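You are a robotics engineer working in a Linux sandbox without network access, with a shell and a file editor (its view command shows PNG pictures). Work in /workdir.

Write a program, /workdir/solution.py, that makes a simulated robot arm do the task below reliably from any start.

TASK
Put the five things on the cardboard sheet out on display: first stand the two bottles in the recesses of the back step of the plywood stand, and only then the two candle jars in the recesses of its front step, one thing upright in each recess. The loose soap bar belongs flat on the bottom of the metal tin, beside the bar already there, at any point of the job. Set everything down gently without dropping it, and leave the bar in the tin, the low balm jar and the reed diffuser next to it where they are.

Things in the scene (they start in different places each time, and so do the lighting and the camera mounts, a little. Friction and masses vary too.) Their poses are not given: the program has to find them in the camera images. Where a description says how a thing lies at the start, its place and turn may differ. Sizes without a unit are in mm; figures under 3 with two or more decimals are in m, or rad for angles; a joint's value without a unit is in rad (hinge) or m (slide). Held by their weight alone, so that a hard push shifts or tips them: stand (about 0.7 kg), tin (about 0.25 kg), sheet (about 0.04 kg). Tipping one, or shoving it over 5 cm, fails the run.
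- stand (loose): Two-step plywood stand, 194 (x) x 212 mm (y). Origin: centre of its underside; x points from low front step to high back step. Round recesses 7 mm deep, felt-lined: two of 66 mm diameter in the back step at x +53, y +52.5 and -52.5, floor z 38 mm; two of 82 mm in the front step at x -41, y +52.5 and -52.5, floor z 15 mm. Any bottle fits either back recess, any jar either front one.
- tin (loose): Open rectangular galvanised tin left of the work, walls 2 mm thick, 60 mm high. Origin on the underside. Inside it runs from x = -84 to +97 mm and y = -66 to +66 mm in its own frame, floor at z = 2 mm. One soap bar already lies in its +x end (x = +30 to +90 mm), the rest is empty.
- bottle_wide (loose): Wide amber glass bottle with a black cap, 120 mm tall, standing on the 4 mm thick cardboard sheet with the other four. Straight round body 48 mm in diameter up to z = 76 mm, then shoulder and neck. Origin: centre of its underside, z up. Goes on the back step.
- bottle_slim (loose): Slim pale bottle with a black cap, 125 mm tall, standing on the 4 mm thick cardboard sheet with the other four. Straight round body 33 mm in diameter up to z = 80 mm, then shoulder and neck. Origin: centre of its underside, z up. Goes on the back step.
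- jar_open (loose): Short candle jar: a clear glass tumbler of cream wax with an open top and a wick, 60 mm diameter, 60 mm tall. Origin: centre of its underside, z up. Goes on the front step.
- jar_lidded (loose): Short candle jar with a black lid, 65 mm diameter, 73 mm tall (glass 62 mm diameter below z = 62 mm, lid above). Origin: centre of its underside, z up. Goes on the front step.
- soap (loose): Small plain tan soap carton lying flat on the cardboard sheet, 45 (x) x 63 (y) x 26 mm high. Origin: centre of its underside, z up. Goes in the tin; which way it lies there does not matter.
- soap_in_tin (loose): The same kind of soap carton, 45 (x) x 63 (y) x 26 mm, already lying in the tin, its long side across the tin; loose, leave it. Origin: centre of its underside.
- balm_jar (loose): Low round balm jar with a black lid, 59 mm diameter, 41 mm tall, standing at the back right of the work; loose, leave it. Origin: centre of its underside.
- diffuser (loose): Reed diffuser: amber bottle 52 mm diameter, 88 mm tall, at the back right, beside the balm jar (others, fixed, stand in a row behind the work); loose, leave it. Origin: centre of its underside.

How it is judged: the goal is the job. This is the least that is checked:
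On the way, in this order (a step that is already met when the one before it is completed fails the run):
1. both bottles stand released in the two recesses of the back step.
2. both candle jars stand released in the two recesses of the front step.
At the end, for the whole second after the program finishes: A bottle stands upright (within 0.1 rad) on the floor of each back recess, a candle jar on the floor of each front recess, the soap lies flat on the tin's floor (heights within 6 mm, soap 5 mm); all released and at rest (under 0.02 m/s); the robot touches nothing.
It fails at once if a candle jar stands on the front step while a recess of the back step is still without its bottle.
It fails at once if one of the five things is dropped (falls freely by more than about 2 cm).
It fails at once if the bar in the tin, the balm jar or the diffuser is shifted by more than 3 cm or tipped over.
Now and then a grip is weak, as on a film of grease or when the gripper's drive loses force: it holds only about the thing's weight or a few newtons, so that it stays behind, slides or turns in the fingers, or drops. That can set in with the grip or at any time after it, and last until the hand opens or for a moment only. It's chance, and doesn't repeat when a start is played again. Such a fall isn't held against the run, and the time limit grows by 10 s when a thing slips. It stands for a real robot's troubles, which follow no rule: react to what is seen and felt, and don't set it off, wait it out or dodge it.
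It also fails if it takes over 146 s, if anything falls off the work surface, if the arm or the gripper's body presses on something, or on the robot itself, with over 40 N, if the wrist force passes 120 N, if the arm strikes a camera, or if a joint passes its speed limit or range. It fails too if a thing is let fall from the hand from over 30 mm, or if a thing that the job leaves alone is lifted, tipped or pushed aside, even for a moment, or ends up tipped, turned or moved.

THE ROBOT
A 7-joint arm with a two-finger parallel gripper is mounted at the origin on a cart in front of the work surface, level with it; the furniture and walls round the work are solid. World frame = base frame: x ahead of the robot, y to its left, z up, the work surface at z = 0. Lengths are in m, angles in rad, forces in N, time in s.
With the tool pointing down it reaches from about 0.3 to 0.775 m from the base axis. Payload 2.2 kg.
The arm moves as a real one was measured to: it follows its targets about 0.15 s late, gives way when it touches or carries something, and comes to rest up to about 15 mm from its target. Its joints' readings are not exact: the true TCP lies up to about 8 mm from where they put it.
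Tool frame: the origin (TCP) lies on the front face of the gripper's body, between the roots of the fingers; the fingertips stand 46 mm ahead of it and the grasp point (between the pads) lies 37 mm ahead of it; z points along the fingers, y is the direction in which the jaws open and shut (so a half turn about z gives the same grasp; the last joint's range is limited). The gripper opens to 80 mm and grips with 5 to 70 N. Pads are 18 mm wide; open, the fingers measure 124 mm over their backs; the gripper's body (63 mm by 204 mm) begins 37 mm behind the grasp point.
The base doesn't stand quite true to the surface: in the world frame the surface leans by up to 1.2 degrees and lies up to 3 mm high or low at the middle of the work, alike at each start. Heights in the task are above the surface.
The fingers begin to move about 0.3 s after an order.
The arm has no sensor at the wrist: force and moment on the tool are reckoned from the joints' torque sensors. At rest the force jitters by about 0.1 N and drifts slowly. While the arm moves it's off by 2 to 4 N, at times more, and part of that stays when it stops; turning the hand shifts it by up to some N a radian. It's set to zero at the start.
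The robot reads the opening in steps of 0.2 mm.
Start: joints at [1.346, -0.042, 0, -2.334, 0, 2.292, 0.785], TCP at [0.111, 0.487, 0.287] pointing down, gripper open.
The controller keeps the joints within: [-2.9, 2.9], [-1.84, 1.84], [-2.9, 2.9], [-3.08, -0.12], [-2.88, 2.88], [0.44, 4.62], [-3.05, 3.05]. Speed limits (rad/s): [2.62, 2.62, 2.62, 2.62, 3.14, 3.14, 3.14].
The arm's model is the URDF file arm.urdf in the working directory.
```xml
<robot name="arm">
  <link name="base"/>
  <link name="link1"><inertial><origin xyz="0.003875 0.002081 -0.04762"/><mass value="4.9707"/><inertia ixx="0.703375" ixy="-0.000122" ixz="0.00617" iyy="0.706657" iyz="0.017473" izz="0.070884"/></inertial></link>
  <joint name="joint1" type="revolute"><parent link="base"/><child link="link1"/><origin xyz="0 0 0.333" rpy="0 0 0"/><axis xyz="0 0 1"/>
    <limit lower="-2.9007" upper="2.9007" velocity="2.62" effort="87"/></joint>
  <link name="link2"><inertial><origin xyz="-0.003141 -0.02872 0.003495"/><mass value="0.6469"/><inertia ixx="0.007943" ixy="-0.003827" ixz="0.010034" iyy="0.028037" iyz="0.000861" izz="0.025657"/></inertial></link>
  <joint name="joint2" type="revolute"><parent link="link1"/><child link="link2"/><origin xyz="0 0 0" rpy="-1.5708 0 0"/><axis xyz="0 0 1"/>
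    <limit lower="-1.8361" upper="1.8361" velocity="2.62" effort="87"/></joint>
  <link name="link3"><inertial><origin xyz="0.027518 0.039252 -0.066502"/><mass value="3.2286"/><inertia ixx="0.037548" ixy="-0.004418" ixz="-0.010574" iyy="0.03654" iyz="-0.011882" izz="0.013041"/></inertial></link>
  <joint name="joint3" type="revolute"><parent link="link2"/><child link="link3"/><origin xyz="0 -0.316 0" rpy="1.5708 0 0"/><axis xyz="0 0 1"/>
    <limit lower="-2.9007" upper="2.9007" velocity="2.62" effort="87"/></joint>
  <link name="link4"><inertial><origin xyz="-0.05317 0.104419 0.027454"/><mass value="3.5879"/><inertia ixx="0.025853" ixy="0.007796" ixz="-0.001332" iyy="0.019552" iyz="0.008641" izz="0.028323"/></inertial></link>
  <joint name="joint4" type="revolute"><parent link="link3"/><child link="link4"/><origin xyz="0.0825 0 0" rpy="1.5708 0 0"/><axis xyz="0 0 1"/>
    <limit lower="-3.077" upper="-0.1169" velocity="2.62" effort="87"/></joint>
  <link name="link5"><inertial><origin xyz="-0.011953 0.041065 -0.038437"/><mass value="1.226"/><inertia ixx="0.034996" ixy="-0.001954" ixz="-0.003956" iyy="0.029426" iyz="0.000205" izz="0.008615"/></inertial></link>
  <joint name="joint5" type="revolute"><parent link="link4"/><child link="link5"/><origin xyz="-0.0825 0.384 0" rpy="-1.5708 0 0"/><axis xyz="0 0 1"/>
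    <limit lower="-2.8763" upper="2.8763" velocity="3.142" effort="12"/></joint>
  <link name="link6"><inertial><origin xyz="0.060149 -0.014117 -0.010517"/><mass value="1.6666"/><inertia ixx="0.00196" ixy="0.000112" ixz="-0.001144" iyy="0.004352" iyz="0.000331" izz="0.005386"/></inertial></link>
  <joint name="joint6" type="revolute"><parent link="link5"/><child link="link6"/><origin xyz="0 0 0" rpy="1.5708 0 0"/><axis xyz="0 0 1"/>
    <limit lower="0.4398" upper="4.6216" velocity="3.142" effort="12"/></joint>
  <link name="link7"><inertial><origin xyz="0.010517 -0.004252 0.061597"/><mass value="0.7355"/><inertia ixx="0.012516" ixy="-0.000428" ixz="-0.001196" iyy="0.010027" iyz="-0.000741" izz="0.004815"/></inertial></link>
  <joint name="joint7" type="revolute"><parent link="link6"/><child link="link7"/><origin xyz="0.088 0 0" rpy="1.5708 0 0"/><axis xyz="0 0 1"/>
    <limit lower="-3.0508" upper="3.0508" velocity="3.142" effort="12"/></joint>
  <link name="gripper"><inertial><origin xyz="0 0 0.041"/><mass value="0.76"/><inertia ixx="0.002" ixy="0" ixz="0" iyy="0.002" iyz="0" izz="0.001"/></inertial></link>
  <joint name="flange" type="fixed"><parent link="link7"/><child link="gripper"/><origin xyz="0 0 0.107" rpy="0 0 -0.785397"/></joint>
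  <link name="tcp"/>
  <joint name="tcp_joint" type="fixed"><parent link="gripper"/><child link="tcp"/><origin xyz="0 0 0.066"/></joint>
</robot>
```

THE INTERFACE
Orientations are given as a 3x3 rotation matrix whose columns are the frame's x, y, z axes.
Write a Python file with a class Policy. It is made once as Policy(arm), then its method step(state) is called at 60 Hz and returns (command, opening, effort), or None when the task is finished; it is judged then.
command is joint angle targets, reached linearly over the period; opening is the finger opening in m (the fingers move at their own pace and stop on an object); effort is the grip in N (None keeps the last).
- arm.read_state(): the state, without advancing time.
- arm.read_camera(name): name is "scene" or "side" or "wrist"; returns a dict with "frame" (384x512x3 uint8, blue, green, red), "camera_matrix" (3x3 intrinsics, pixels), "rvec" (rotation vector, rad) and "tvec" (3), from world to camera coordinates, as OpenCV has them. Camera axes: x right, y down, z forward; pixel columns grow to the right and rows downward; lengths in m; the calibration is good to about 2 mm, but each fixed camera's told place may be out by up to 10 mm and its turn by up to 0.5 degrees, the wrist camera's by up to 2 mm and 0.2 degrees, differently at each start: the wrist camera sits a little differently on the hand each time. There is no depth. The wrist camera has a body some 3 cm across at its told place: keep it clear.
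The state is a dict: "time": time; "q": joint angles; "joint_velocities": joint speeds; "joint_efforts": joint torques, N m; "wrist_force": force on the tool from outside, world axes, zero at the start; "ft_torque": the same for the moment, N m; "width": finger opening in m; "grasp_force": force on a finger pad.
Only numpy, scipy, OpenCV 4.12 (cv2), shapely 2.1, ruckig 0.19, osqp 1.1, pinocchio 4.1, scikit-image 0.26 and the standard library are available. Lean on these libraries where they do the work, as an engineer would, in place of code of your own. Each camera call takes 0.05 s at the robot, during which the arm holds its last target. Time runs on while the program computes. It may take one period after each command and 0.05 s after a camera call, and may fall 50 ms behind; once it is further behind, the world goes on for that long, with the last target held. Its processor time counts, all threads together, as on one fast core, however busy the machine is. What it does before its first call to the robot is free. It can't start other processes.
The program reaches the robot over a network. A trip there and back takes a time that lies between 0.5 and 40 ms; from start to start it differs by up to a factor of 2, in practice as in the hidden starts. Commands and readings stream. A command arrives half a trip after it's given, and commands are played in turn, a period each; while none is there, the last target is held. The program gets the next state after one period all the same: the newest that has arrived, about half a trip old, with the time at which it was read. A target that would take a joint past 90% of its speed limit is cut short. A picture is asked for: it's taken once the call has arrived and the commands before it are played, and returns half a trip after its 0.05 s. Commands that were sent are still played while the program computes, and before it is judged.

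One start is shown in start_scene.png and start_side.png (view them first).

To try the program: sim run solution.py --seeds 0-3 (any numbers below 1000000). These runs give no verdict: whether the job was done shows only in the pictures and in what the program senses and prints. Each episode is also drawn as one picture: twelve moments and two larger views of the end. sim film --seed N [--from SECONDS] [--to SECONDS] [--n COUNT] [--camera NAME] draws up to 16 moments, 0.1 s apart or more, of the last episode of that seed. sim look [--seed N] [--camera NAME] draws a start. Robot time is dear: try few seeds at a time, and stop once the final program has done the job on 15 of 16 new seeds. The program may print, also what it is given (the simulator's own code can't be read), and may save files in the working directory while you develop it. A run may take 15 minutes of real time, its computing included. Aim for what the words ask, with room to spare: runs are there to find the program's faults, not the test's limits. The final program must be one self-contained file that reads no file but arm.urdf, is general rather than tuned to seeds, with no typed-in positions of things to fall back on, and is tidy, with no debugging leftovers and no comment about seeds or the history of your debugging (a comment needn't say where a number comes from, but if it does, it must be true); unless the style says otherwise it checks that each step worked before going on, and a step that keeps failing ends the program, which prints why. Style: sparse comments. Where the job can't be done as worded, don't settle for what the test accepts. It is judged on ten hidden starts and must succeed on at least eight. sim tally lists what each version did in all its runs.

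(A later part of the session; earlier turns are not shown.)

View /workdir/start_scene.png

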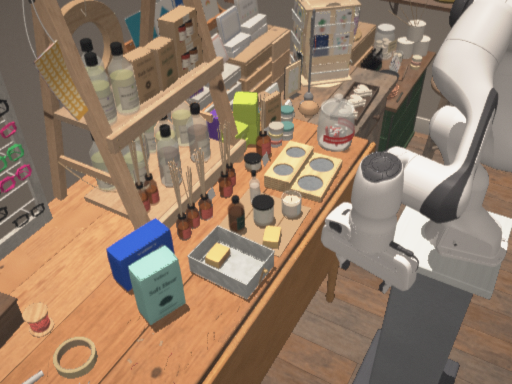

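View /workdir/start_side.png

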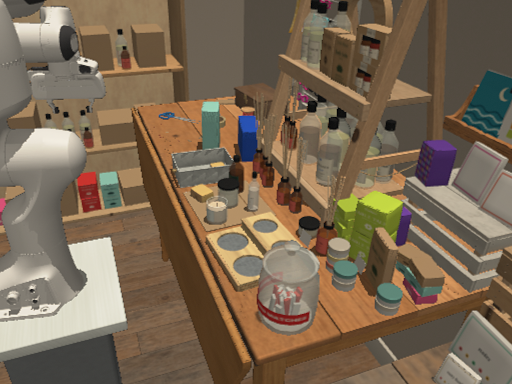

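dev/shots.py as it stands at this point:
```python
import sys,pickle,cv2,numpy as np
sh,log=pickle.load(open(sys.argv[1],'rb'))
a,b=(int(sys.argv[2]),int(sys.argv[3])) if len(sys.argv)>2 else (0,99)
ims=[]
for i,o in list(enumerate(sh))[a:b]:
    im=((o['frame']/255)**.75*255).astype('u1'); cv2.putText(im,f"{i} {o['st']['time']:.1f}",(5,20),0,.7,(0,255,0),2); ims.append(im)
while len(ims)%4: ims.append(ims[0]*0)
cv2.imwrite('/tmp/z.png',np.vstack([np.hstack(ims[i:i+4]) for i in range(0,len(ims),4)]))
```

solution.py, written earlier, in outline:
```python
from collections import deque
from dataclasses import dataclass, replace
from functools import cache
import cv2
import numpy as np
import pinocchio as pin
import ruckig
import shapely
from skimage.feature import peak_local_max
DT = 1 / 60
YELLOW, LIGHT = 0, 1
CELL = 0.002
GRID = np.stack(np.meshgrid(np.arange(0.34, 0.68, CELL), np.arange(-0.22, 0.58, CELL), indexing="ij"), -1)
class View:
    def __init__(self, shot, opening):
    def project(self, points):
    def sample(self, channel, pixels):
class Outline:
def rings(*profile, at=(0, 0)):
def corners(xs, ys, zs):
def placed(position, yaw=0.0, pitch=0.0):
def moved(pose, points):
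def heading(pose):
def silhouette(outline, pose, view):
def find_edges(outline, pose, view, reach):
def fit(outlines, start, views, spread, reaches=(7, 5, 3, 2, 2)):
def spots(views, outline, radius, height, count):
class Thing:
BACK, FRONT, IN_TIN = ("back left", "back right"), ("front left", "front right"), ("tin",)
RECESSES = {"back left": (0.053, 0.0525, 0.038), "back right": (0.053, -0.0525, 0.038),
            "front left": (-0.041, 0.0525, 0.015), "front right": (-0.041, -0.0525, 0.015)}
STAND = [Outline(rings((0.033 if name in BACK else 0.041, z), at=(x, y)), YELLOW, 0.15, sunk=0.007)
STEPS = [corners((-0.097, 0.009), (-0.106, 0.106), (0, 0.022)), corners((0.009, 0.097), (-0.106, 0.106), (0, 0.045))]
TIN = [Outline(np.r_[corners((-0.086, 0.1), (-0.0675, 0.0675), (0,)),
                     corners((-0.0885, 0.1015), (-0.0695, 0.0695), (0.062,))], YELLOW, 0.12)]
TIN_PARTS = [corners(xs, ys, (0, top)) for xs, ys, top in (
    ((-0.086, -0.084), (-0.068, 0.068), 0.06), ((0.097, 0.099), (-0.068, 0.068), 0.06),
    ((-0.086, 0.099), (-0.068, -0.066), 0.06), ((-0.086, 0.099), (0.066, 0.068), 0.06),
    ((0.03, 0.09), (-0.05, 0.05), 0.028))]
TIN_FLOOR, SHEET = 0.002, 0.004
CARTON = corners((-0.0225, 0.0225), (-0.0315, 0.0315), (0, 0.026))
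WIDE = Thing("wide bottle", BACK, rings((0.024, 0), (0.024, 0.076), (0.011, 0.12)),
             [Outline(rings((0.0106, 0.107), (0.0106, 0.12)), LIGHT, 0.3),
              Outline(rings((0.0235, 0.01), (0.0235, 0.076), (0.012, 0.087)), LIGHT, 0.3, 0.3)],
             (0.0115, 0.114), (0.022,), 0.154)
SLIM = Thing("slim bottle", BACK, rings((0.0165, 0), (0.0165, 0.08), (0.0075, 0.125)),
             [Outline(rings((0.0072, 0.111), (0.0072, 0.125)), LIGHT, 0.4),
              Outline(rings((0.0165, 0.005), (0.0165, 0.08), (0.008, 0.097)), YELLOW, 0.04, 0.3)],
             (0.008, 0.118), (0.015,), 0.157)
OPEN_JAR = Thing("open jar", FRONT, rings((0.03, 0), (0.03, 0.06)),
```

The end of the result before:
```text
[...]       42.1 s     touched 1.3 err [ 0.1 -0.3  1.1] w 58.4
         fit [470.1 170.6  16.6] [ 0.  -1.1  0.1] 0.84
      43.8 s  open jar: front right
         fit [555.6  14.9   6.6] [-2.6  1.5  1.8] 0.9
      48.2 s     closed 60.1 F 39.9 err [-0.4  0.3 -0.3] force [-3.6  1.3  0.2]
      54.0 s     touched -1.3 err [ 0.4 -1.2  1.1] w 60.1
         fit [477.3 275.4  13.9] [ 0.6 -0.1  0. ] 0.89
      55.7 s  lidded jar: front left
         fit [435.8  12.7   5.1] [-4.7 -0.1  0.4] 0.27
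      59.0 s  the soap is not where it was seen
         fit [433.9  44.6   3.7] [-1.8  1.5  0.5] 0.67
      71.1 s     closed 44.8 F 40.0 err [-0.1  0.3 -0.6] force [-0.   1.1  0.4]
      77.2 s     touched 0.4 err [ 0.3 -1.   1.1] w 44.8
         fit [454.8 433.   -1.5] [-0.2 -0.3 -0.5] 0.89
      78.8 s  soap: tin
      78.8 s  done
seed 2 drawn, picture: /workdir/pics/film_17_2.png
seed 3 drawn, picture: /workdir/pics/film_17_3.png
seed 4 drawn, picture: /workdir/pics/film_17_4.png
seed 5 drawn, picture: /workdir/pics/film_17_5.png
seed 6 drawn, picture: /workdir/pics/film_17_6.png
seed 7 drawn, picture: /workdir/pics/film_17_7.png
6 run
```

```bash
cd /workdir; ls data; sim film --seed 3 --from 19.5 --to 22.5 --n 12 --camera side; sim film --seed 2 --from 70 --to 78.5 --n 12 --camera side
```

View /workdir/pics/film_17_3.png

View /workdir/pics/film_17_2.png

```text
c0_1799214080.890_1034.pkl
c0_1799214081.464_1033.pkl
c1_1799214204.156.pkl
c1_1799214204.947.pkl
c2_1799214586.167.pkl
c2_1799214586.566.pkl
c2_1799214587.962.pkl
c2_1799214588.331.pkl
c2_1799214618.755.pkl
r_15003_1736.pkl
r_15004_1737.pkl
r_15299_1915.pkl
r_15299_1916.pkl
r_15338_1951.pkl
r_15388_1966.pkl
picture: /workdir/pics/part_1_3.png
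picture: /workdir/pics/part_2_2.png
```

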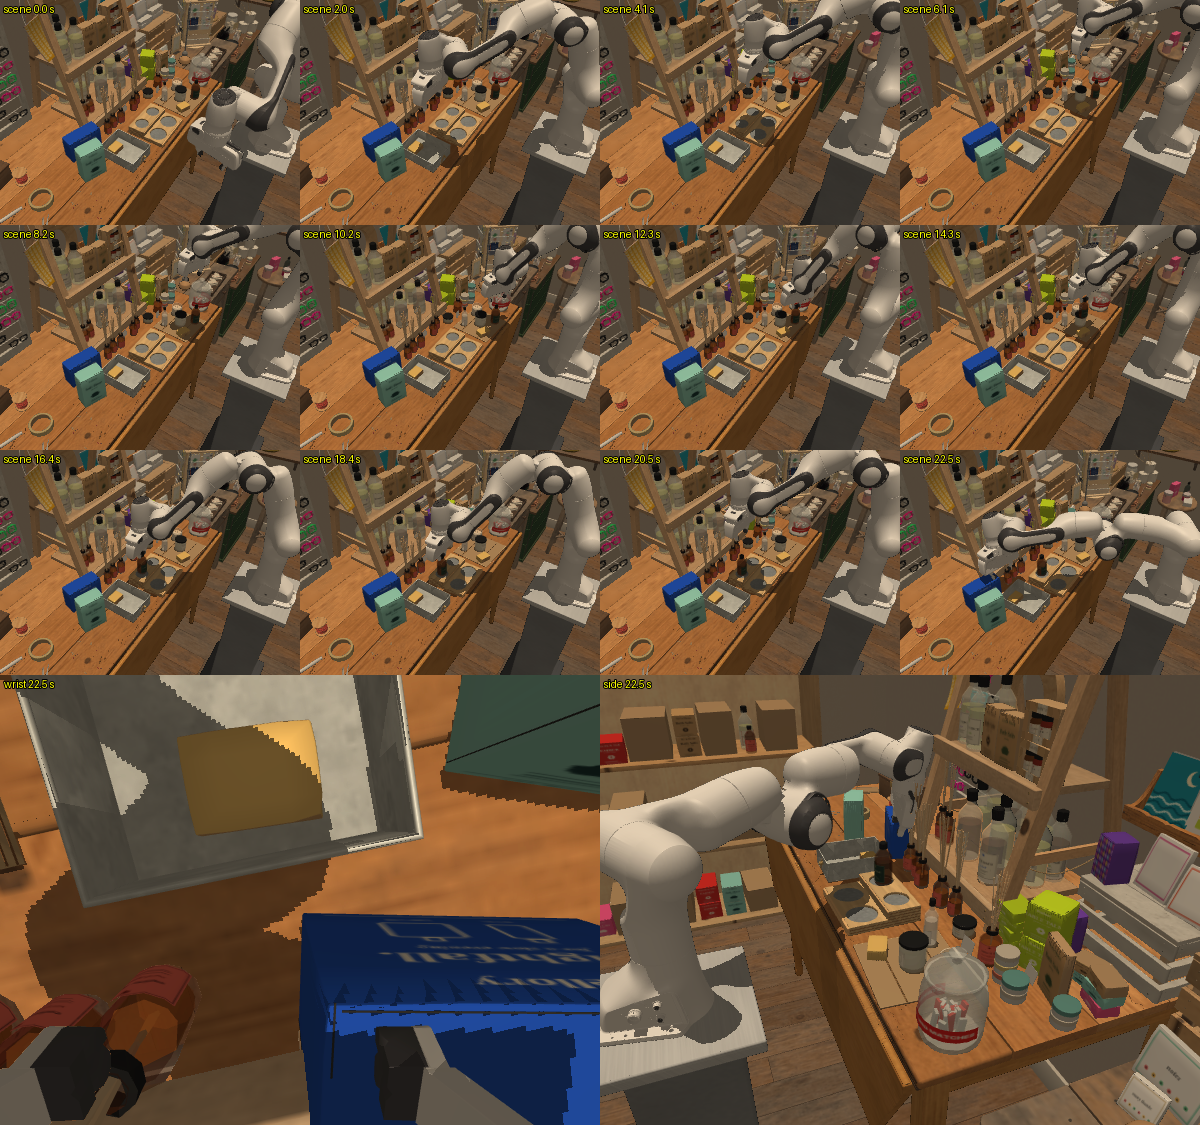

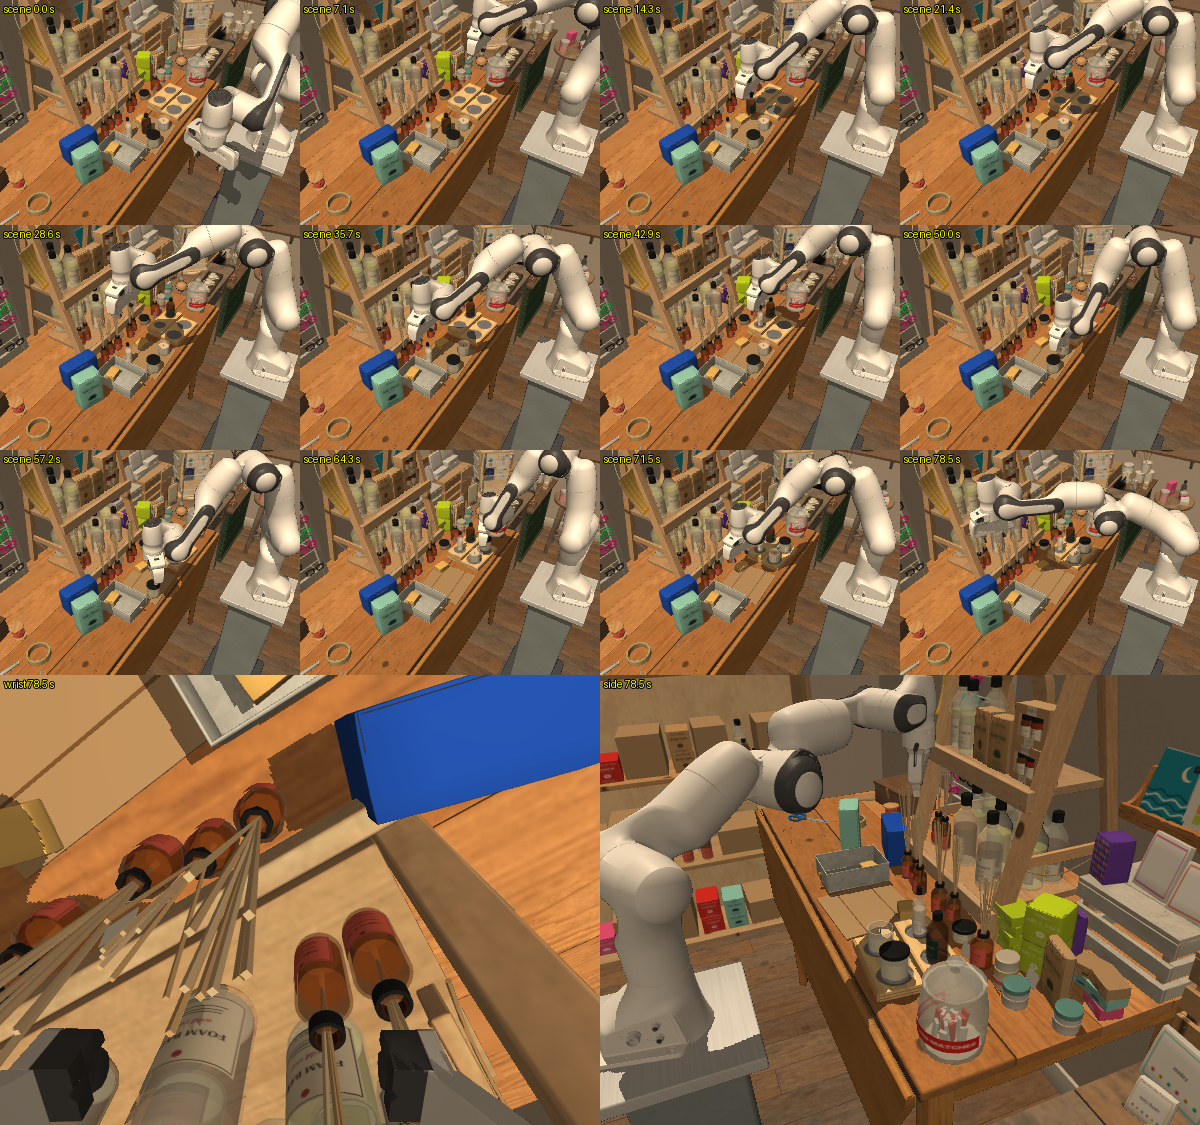

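```bash
cd /workdir; cat > dev/prof.py <<'E'
import sys,pickle; sys.path.insert(0,'/workdir'); sys.path.insert(0,'/workdir/dev')
import numpy as np, solution as S, logged as L
from solution import *
class Policy(L.Policy):
    def run(s):
        tcp=s.tcp(); s.pose=np.r_[tcp.translation,heading(tcp),0]
        V=yield from s.survey([np.array([x,y,.35,np.pi,0]) for x,y in ((.49,.42),(.49,.26),(.57,.22),(.49,.1),(.57,-.03),(.49,-.05))])
        s.scene=sc=Scene(V)
        for th in THINGS: print(th.name,sc.poses[th].translation*1000)
        for th in (WIDE,SLIM):
            pose=sc.poses[th]
            if pose.translation[0]>.6: continue
            g=plan_pick(th,pose,th.widths[0],sc.obstacles(th)); s.opening=.08
            yield from s.travel(at_height(g.pose,.215)); v=yield from s.look()
            pose,_=S.fit(th.outlines,pose,[v],(.005,.005,.0015,0,0,0),(12,8,5,3,2,2))
            g=plan_pick(th,pose,th.widths[0],sc.obstacles(th)); s.opening=th.widths[0]+.015
            yield from s.move(at_height(g.pose,.185),SLOW); yield from s.wait(.3)
            for dz in (9,6,3,0):
                yield from s.move(at_height(g.pose,g.pose[2]+dz/1000),SLOW); yield from s.wait(.3)
                z=s.tcp().translation[2]-pose.translation[2]-.046
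                yield from S.Policy.close(s); yield from s.wait(.2); print(th.name,'tips',round(z*1000,1),'w',round(s.state['width']*1000,1),'F',round(s.state['grasp_force'],1),s.force())
                if dz==6: yield from s.look()
                yield from s.open_to(th.widths[0]+.012); s.trimming=True
            yield from s.move(at_height(g.pose,.22),SLOW)
E
sim run dev/prof.py --seeds 3; sim run dev/prof.py --seeds 5;  python3 dev/shots.py data/r_15299_1916.pkl 0 16
```

View /tmp/z.png

```text
seed 3: ran (35.38 s, 0.93 s of it while the program computed)
  peaks (forces smoothed over 0.04 s; joint_speed as a share of its limit): {'wrist_N': 3.22, 'joint_speed': 0.6}
  printed:
    data/r_15610_2076.pkl
    lidded jar [494.1 -56.5   6.4]
    open jar [ 554.5 -130.5    9.4]
    wide bottle [ 430.2 -112.4    3.6]
    slim bottle [565.6   4.    6.1]
    soap [ 498.4 -196.7    3.1]
         fit [ 430.9 -111.4    4.4] [0.7 1.  0.8] 0.8
    wide bottle tips 116.5 w 19.2 F 40.0 [-1.5  0.3 -0.7]
    wide bottle tips 114.0 w 19.6 F 40.0 [-0.8 -0.6 -0.4]
    wide bottle tips 110.8 w 19.9 F 39.9 [-0.7  0.  -0.1]
    wide bottle tips 107.8 w 20.5 F 34.7 [-1.   0.2 -0. ]
         fit [564.2   5.6   6.3] [-1.4  1.6  0.2] 0.81
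    slim bottle tips 119.5 w 12.9 F 40.0 [-2.1 -1.  -0.5]
    slim bottle tips 116.8 w 14.0 F 8.2 [-2.8 -1.7 -0.8]
    slim bottle tips 113.7 w 13.4 F 39.8 [-1.6 -0.9  0.2]
    slim bottle tips 110.8 w 13.7 F 34.3 [-2.7 -2.1  2.4]
seed 3 drawn, picture: /workdir/pics/film_18_3.png
1 run
seed 5: ran (35.45 s, 1.22 s of it while the program computed)
  peaks (forces smoothed over 0.04 s; joint_speed as a share of its limit): {'wrist_N': 1.9, 'joint_speed': 0.6}
  printed:
    data/r_15685_2097.pkl
    lidded jar [568.  139.6   1.3]
    open jar [440.9 266.4   1. ]
    wide bottle [453.  146.4  -0.9]
    slim bottle [504.2 215.6   0.3]
    soap [568.3 275.5   2.2]
         fit [452.  147.   -0.5] [-1.   0.7  0.4] 0.84
    wide bottle tips 116.5 w 19.6 F 40.0 [-0.2 -4.4  0.5]
    wide bottle tips 114.2 w 19.7 F 40.0 [-0.8 -4.4  0.8]
    wide bottle tips 110.9 w 20.2 F 37.3 [-1.  -5.   0.9]
    wide bottle tips 107.8 w 22.0 F 36.2 [-0.6 -5.3  0.9]
         fit [503.1 216.3   0.3] [-1.   0.7 -0. ] 0.84
    slim bottle tips 119.4 w 13.2 F 40.0 [-0.8 -4.6  1.2]
    slim bottle tips 117.0 w 13.4 F 39.8 [-0.8 -4.9  0.2]
    slim bottle tips 113.9 w 13.7 F 38.8 [-1.  -4.9  2.2]
    slim bottle tips 110.8 w 14.5 F 37.5 [-1.2 -5.7  1.4]
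seed 5 drawn, picture: /workdir/pics/film_19_5.png
1 run
```

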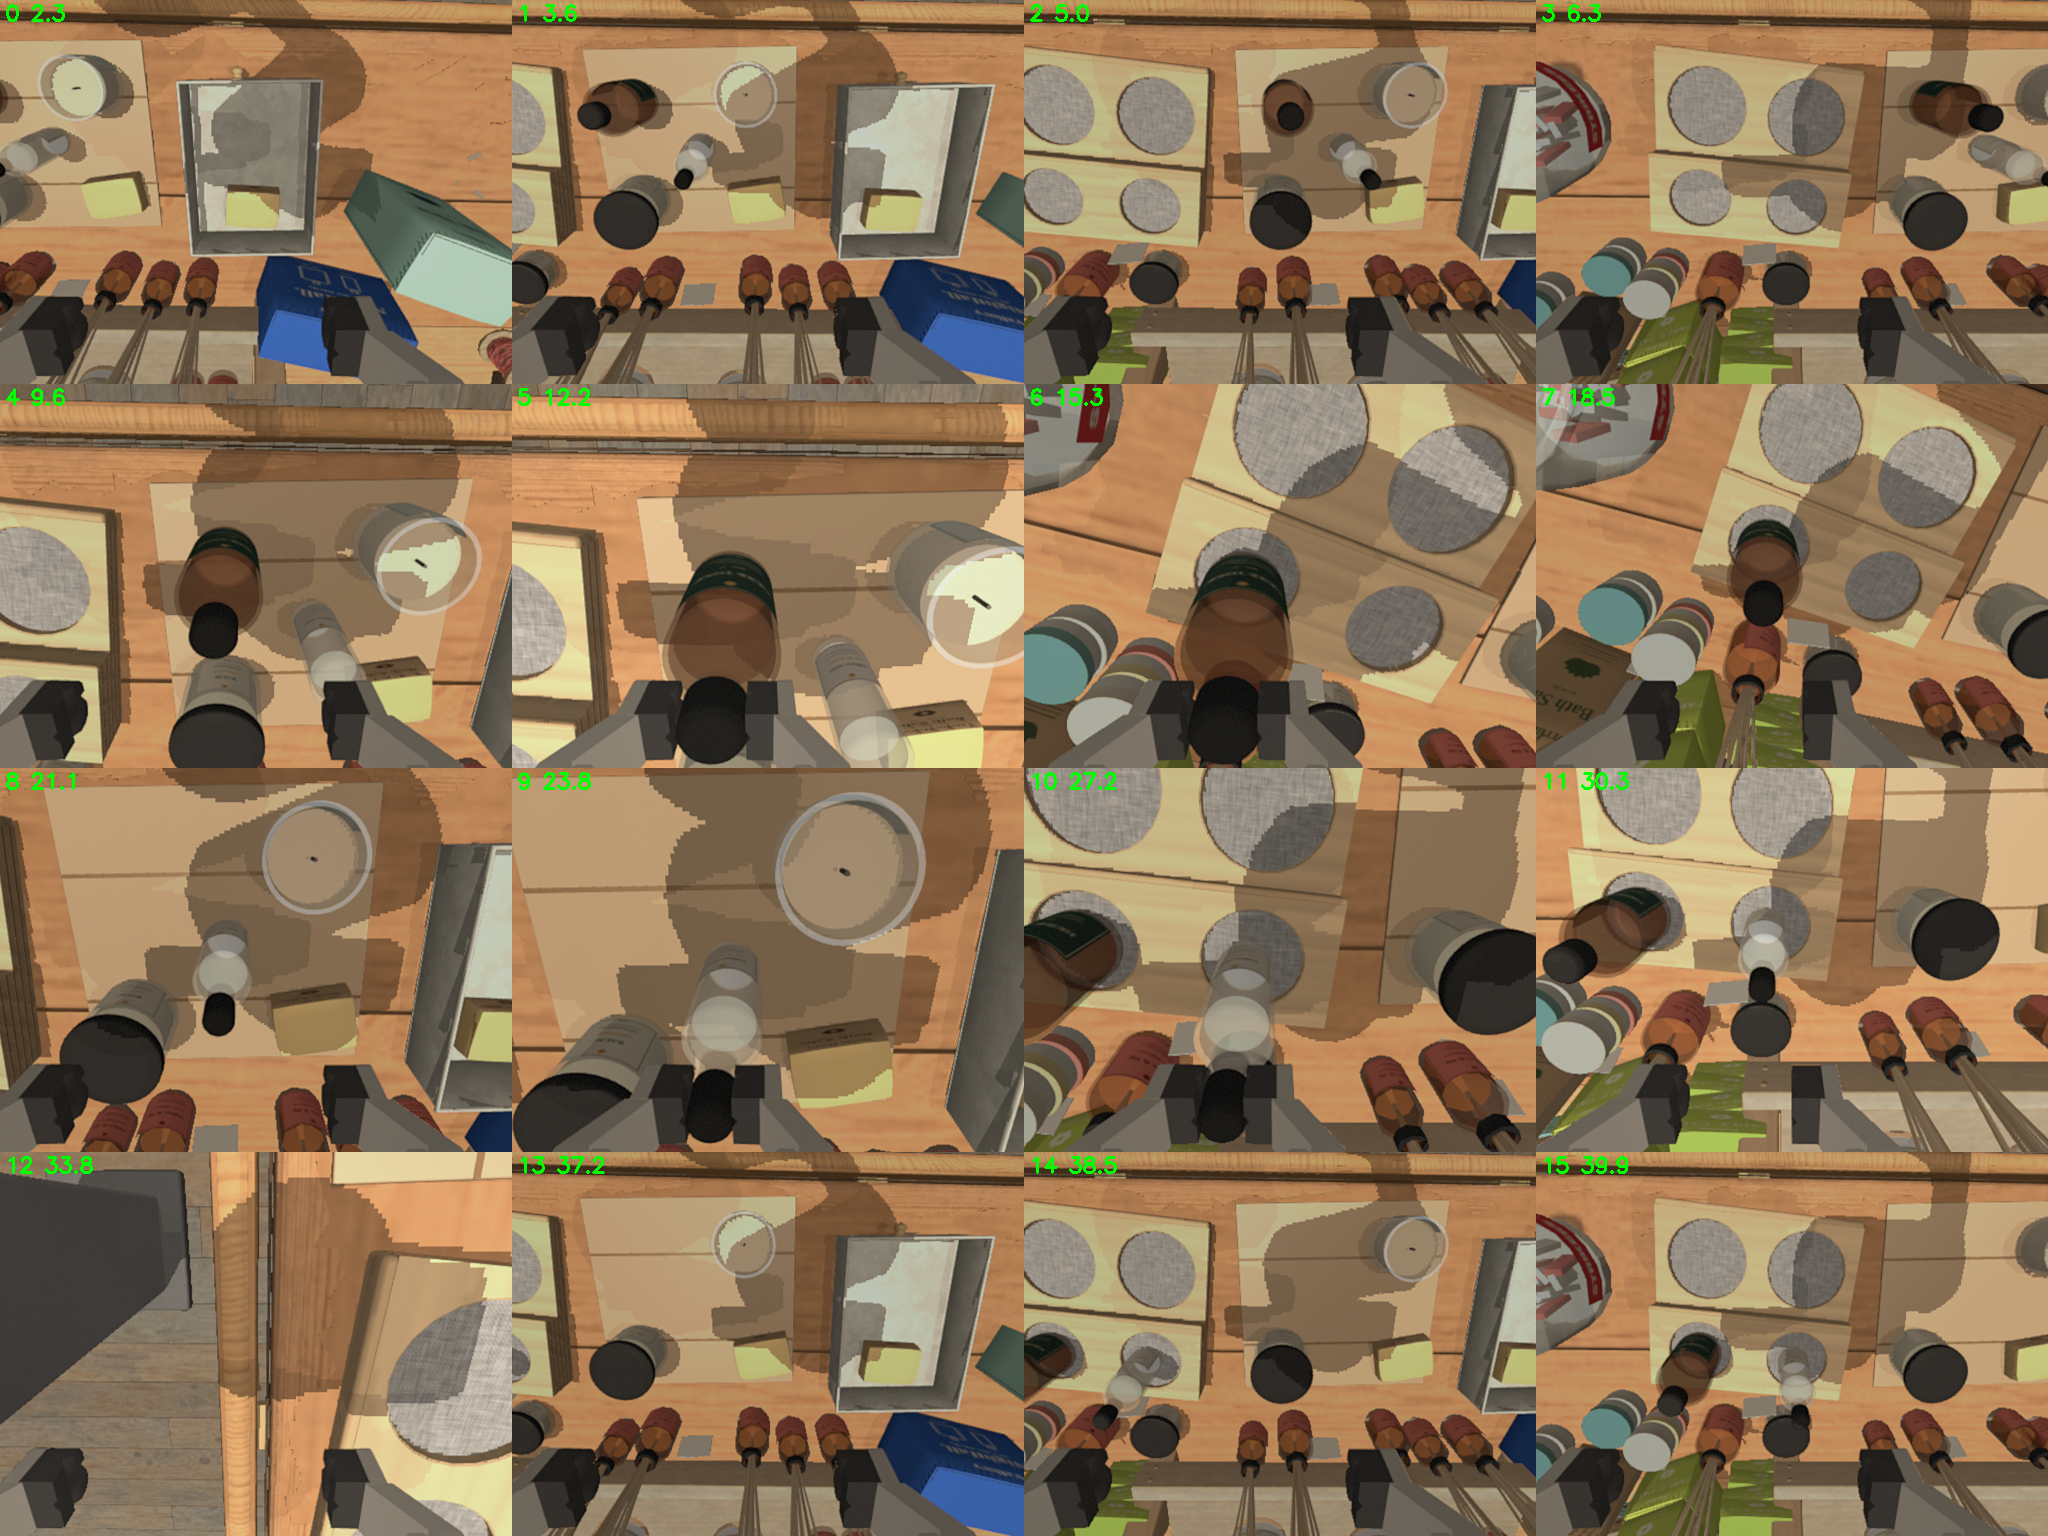

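```bash
cd /workdir; cat > dev/t6.py <<'E'
import sys; sys.path.insert(0,'.')
from solution import *
import pickle,glob
np.set_printoptions(linewidth=220,suppress=True,precision=2)
for f in sorted(glob.glob('data/c2*'))+sorted(glob.glob('data/r_*')):
    sh,log=pickle.load(open(f,'rb')); n=6 if '156' in f[5:11] else 4; V=[View(o,o['st']['width']) for o in sh[:n]]; sc=Scene(V)
    F=[]
    for o in sh[:n]:
        L=cv2.GaussianBlur(np.log(o['frame'].astype('f4')+8),(0,0),.7); F.append(np.dstack([L[...,1]-L[...,0],L[...,2]-L[...,1],L.max(2)]))
    def at(P):
        out=[]
        for v,x in zip(V,F):
            u=v.project(P).round().astype(int); u=u[(u[:,0]>0)&(u[:,0]<512)&(u[:,1]>0)&(u[:,1]<300)]
            if len(u): out.append(x[u[:,1],u[:,0]])
        return np.median(np.vstack(out),0) if out else np.zeros(3)
    tab=at(np.c_[np.full(50,.385),np.linspace(-.2,.6,50),np.zeros(50)])
    felt=at(moved(sc.stand,rings((.02,.015),at=(-.041,.0525))))
    ply=at(moved(sc.stand,rings((.003,.022),at=(-.041,0))))
    g=lambda th,r,z:at(moved(sc.poses[th],rings((r,z))))
    w=np.r_[felt[:2],0]
    print(f[5:19],'felt',felt,'tab',tab-w,'ply',ply-w,'soap',g(SOAP,.012,.026)-w,'lid',g(LIDDED_JAR,.02,.07)-w,'cap',g(SLIM,.003,.12)-w,'wide',g(WIDE,.015,.06)-w,'slim',g(SLIM,.008,.05)-w,'wax',g(OPEN_JAR,.015,.045)-w)
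    # bar in the tin, first and last sight
    if 'r_' in f and len(sh)>20:
        b=placed(sc.tin.act(np.array([.06,0,.002])),heading(sc.tin))
        k=dict(spread=(.02,.02,.001,0,0,.3),reaches=(25,15,10,7,5,3,2,2))
        p,s=fit(SOAP.outlines,b,V[:1],**k); q,s2=fit(SOAP.outlines,p,[View(sh[-1],sh[-1]['st']['width'])],**k); print('     bar',p.translation*1000,(q.translation-p.translation)*1000,round(s,2),round(s2,2))
E
python3 dev/t6.py
```

```text
c2_1799214586. felt [0.07 0.05 4.84] tab [0.37 0.36 4.65] ply [0.3  0.17 5.29] soap [0.45 0.2  5.37] lid [0.02 0.03 3.53] cap [0.01 0.02 3.52] wide [0.34 0.41 4.18] slim [0.09 0.07 5.02] wax [0.17 0.13 5.36]
c2_1799214586. felt [0.06 0.08 4.55] tab [0.42 0.34 4.88] ply [0.32 0.16 5.25] soap [0.48 0.18 5.3 ] lid [0.04 0.01 3.45] cap [ 0.03 -0.01  3.09] wide [0.31 0.34 4.23] slim [0.15 0.05 4.84] wax [0.22 0.11 5.32]
c2_1799214587. felt [0.11 0.04 4.76] tab [0.36 0.36 4.64] ply [0.28 0.02 5.11] soap [0.43 0.05 5.11] lid [0.11 0.15 3.83] cap [0.18 0.13 3.98] wide [0.26 0.33 4.27] slim [0.04 0.04 4.81] wax [ 0.15 -0.02  5.12]
c2_1799214588. felt [0.08 0.08 4.45] tab [0.41 0.36 4.94] ply [0.31 0.08 5.04] soap [ 0.5  -0.04  5.21] lid [0.02 0.01 3.36] cap [0.02 0.01 3.39] wide [0.34 0.4  4.23] slim [ 0.07 -0.01  4.98] wax [ 0.21 -0.11  5.25]
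c2_1799214618. felt [0.06 0.11 4.43] tab [0.39 0.29 4.84] ply [0.29 0.11 5.2 ] soap [0.46 0.15 5.36] lid [0.12 0.05 3.64] cap [0.15 0.07 4.08] wide [0.33 0.33 4.18] slim [0.11 0.01 5.12] wax [0.19 0.08 5.35]
r_15003_1736.p felt [0.05 0.04 4.56] tab [0.39 0.34 4.51] ply [0.3  0.17 5.22] soap [0.43 0.18 4.65] lid [ 0.01 -0.03  3.  ] cap [-0.   -0.03  2.94] wide [0.33 0.39 4.11] slim [0.1  0.05 4.97] wax [0.19 0.12 5.22]
     bar [563.47 438.42  -1.99] [0.59 0.19 0.34] 0.93 0.9
r_15004_1737.p felt [0.13 0.1  4.69] tab [0.35 0.33 4.62] ply [0.28 0.11 5.24] soap [0.42 0.17 5.3 ] lid [0.09 0.08 3.7 ] cap [0.08 0.09 3.69] wide [0.28 0.34 4.11] slim [0.09 0.05 4.85] wax [0.16 0.11 5.29]
     bar [582.8  444.45  -1.54] [0. 0. 0.] 0.96 0.0
r_15299_1915.p felt [0.07 0.06 4.56] tab [0.41 0.35 4.76] ply [0.33 0.03 4.98] soap [ 0.48 -0.05  5.07] lid [0.08 0.07 3.54] cap [0.15 0.06 3.6 ] wide [0.36 0.37 4.17] slim [ 0.05 -0.    4.82] wax [ 0.19 -0.    5.16]
     bar [570.13 466.26  -3.19] [-0.31  0.14  0.14] 0.92 0.78
r_15299_1916.p felt [0.1  0.07 4.84] tab [0.4  0.36 5.13] ply [0.31 0.02 5.21] soap [0.44 0.24 5.19] lid [-0.    0.03  3.58] cap [-0.02 -0.    3.  ] wide [0.32 0.39 4.26] slim [ 0.06 -0.01  4.91] wax [-0.56 -0.39  3.99]
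     bar [579.51 436.69  -2.59] [0. 0. 0.] 0.9 0.0
r_15338_1951.p felt [0.03 0.07 4.72] tab [0.45 0.33 4.72] ply [0.32 0.04 5.07] soap [0.51 0.01 5.04] lid [ 0.06 -0.02  3.37] cap [ 0.06 -0.02  3.28] wide [0.38 0.35 4.1 ] slim [ 0.09 -0.01  4.79] wax [ 0.2  -0.08  5.13]
     bar [576.58 424.67  -0.1 ] [0.09 0.37 0.25] 0.94 0.95
r_15388_1966.p felt [0.05 0.04 4.78] tab [0.42 0.37 4.84] ply [0.3  0.12 5.26] soap [0.47 0.2  4.81] lid [0.05 0.01 3.41] cap [0.03 0.02 3.35] wide [0.34 0.41 4.24] slim [0.12 0.08 4.62] wax [0.19 0.05 5.23]
     bar [545.42 426.9   -1.61] [ 0.93 -0.15  0.48] 0.92 0.93
r_15610_2076.p felt [0.09 0.03 4.81] tab [0.36 0.36 4.97] ply [0.28 0.19 5.31] soap [0.39 0.38 5.09] lid [0.   0.01 3.03] cap [-0.    0.02  3.31] wide [0.27 0.37 4.15] slim [0.08 0.08 4.9 ] wax [0.16 0.14 5.39]
r_15685_2097.p felt [0.1  0.07 4.92] tab [0.4  0.36 5.14] ply [0.31 0.04 5.2 ] soap [ 0.48 -0.06  5.21] lid [-0.    0.02  3.56] cap [-0.02 -0.    3.03] wide [0.31 0.38 4.27] slim [ 0.06 -0.01  4.87] wax [0.18 0.12 4.99]
```

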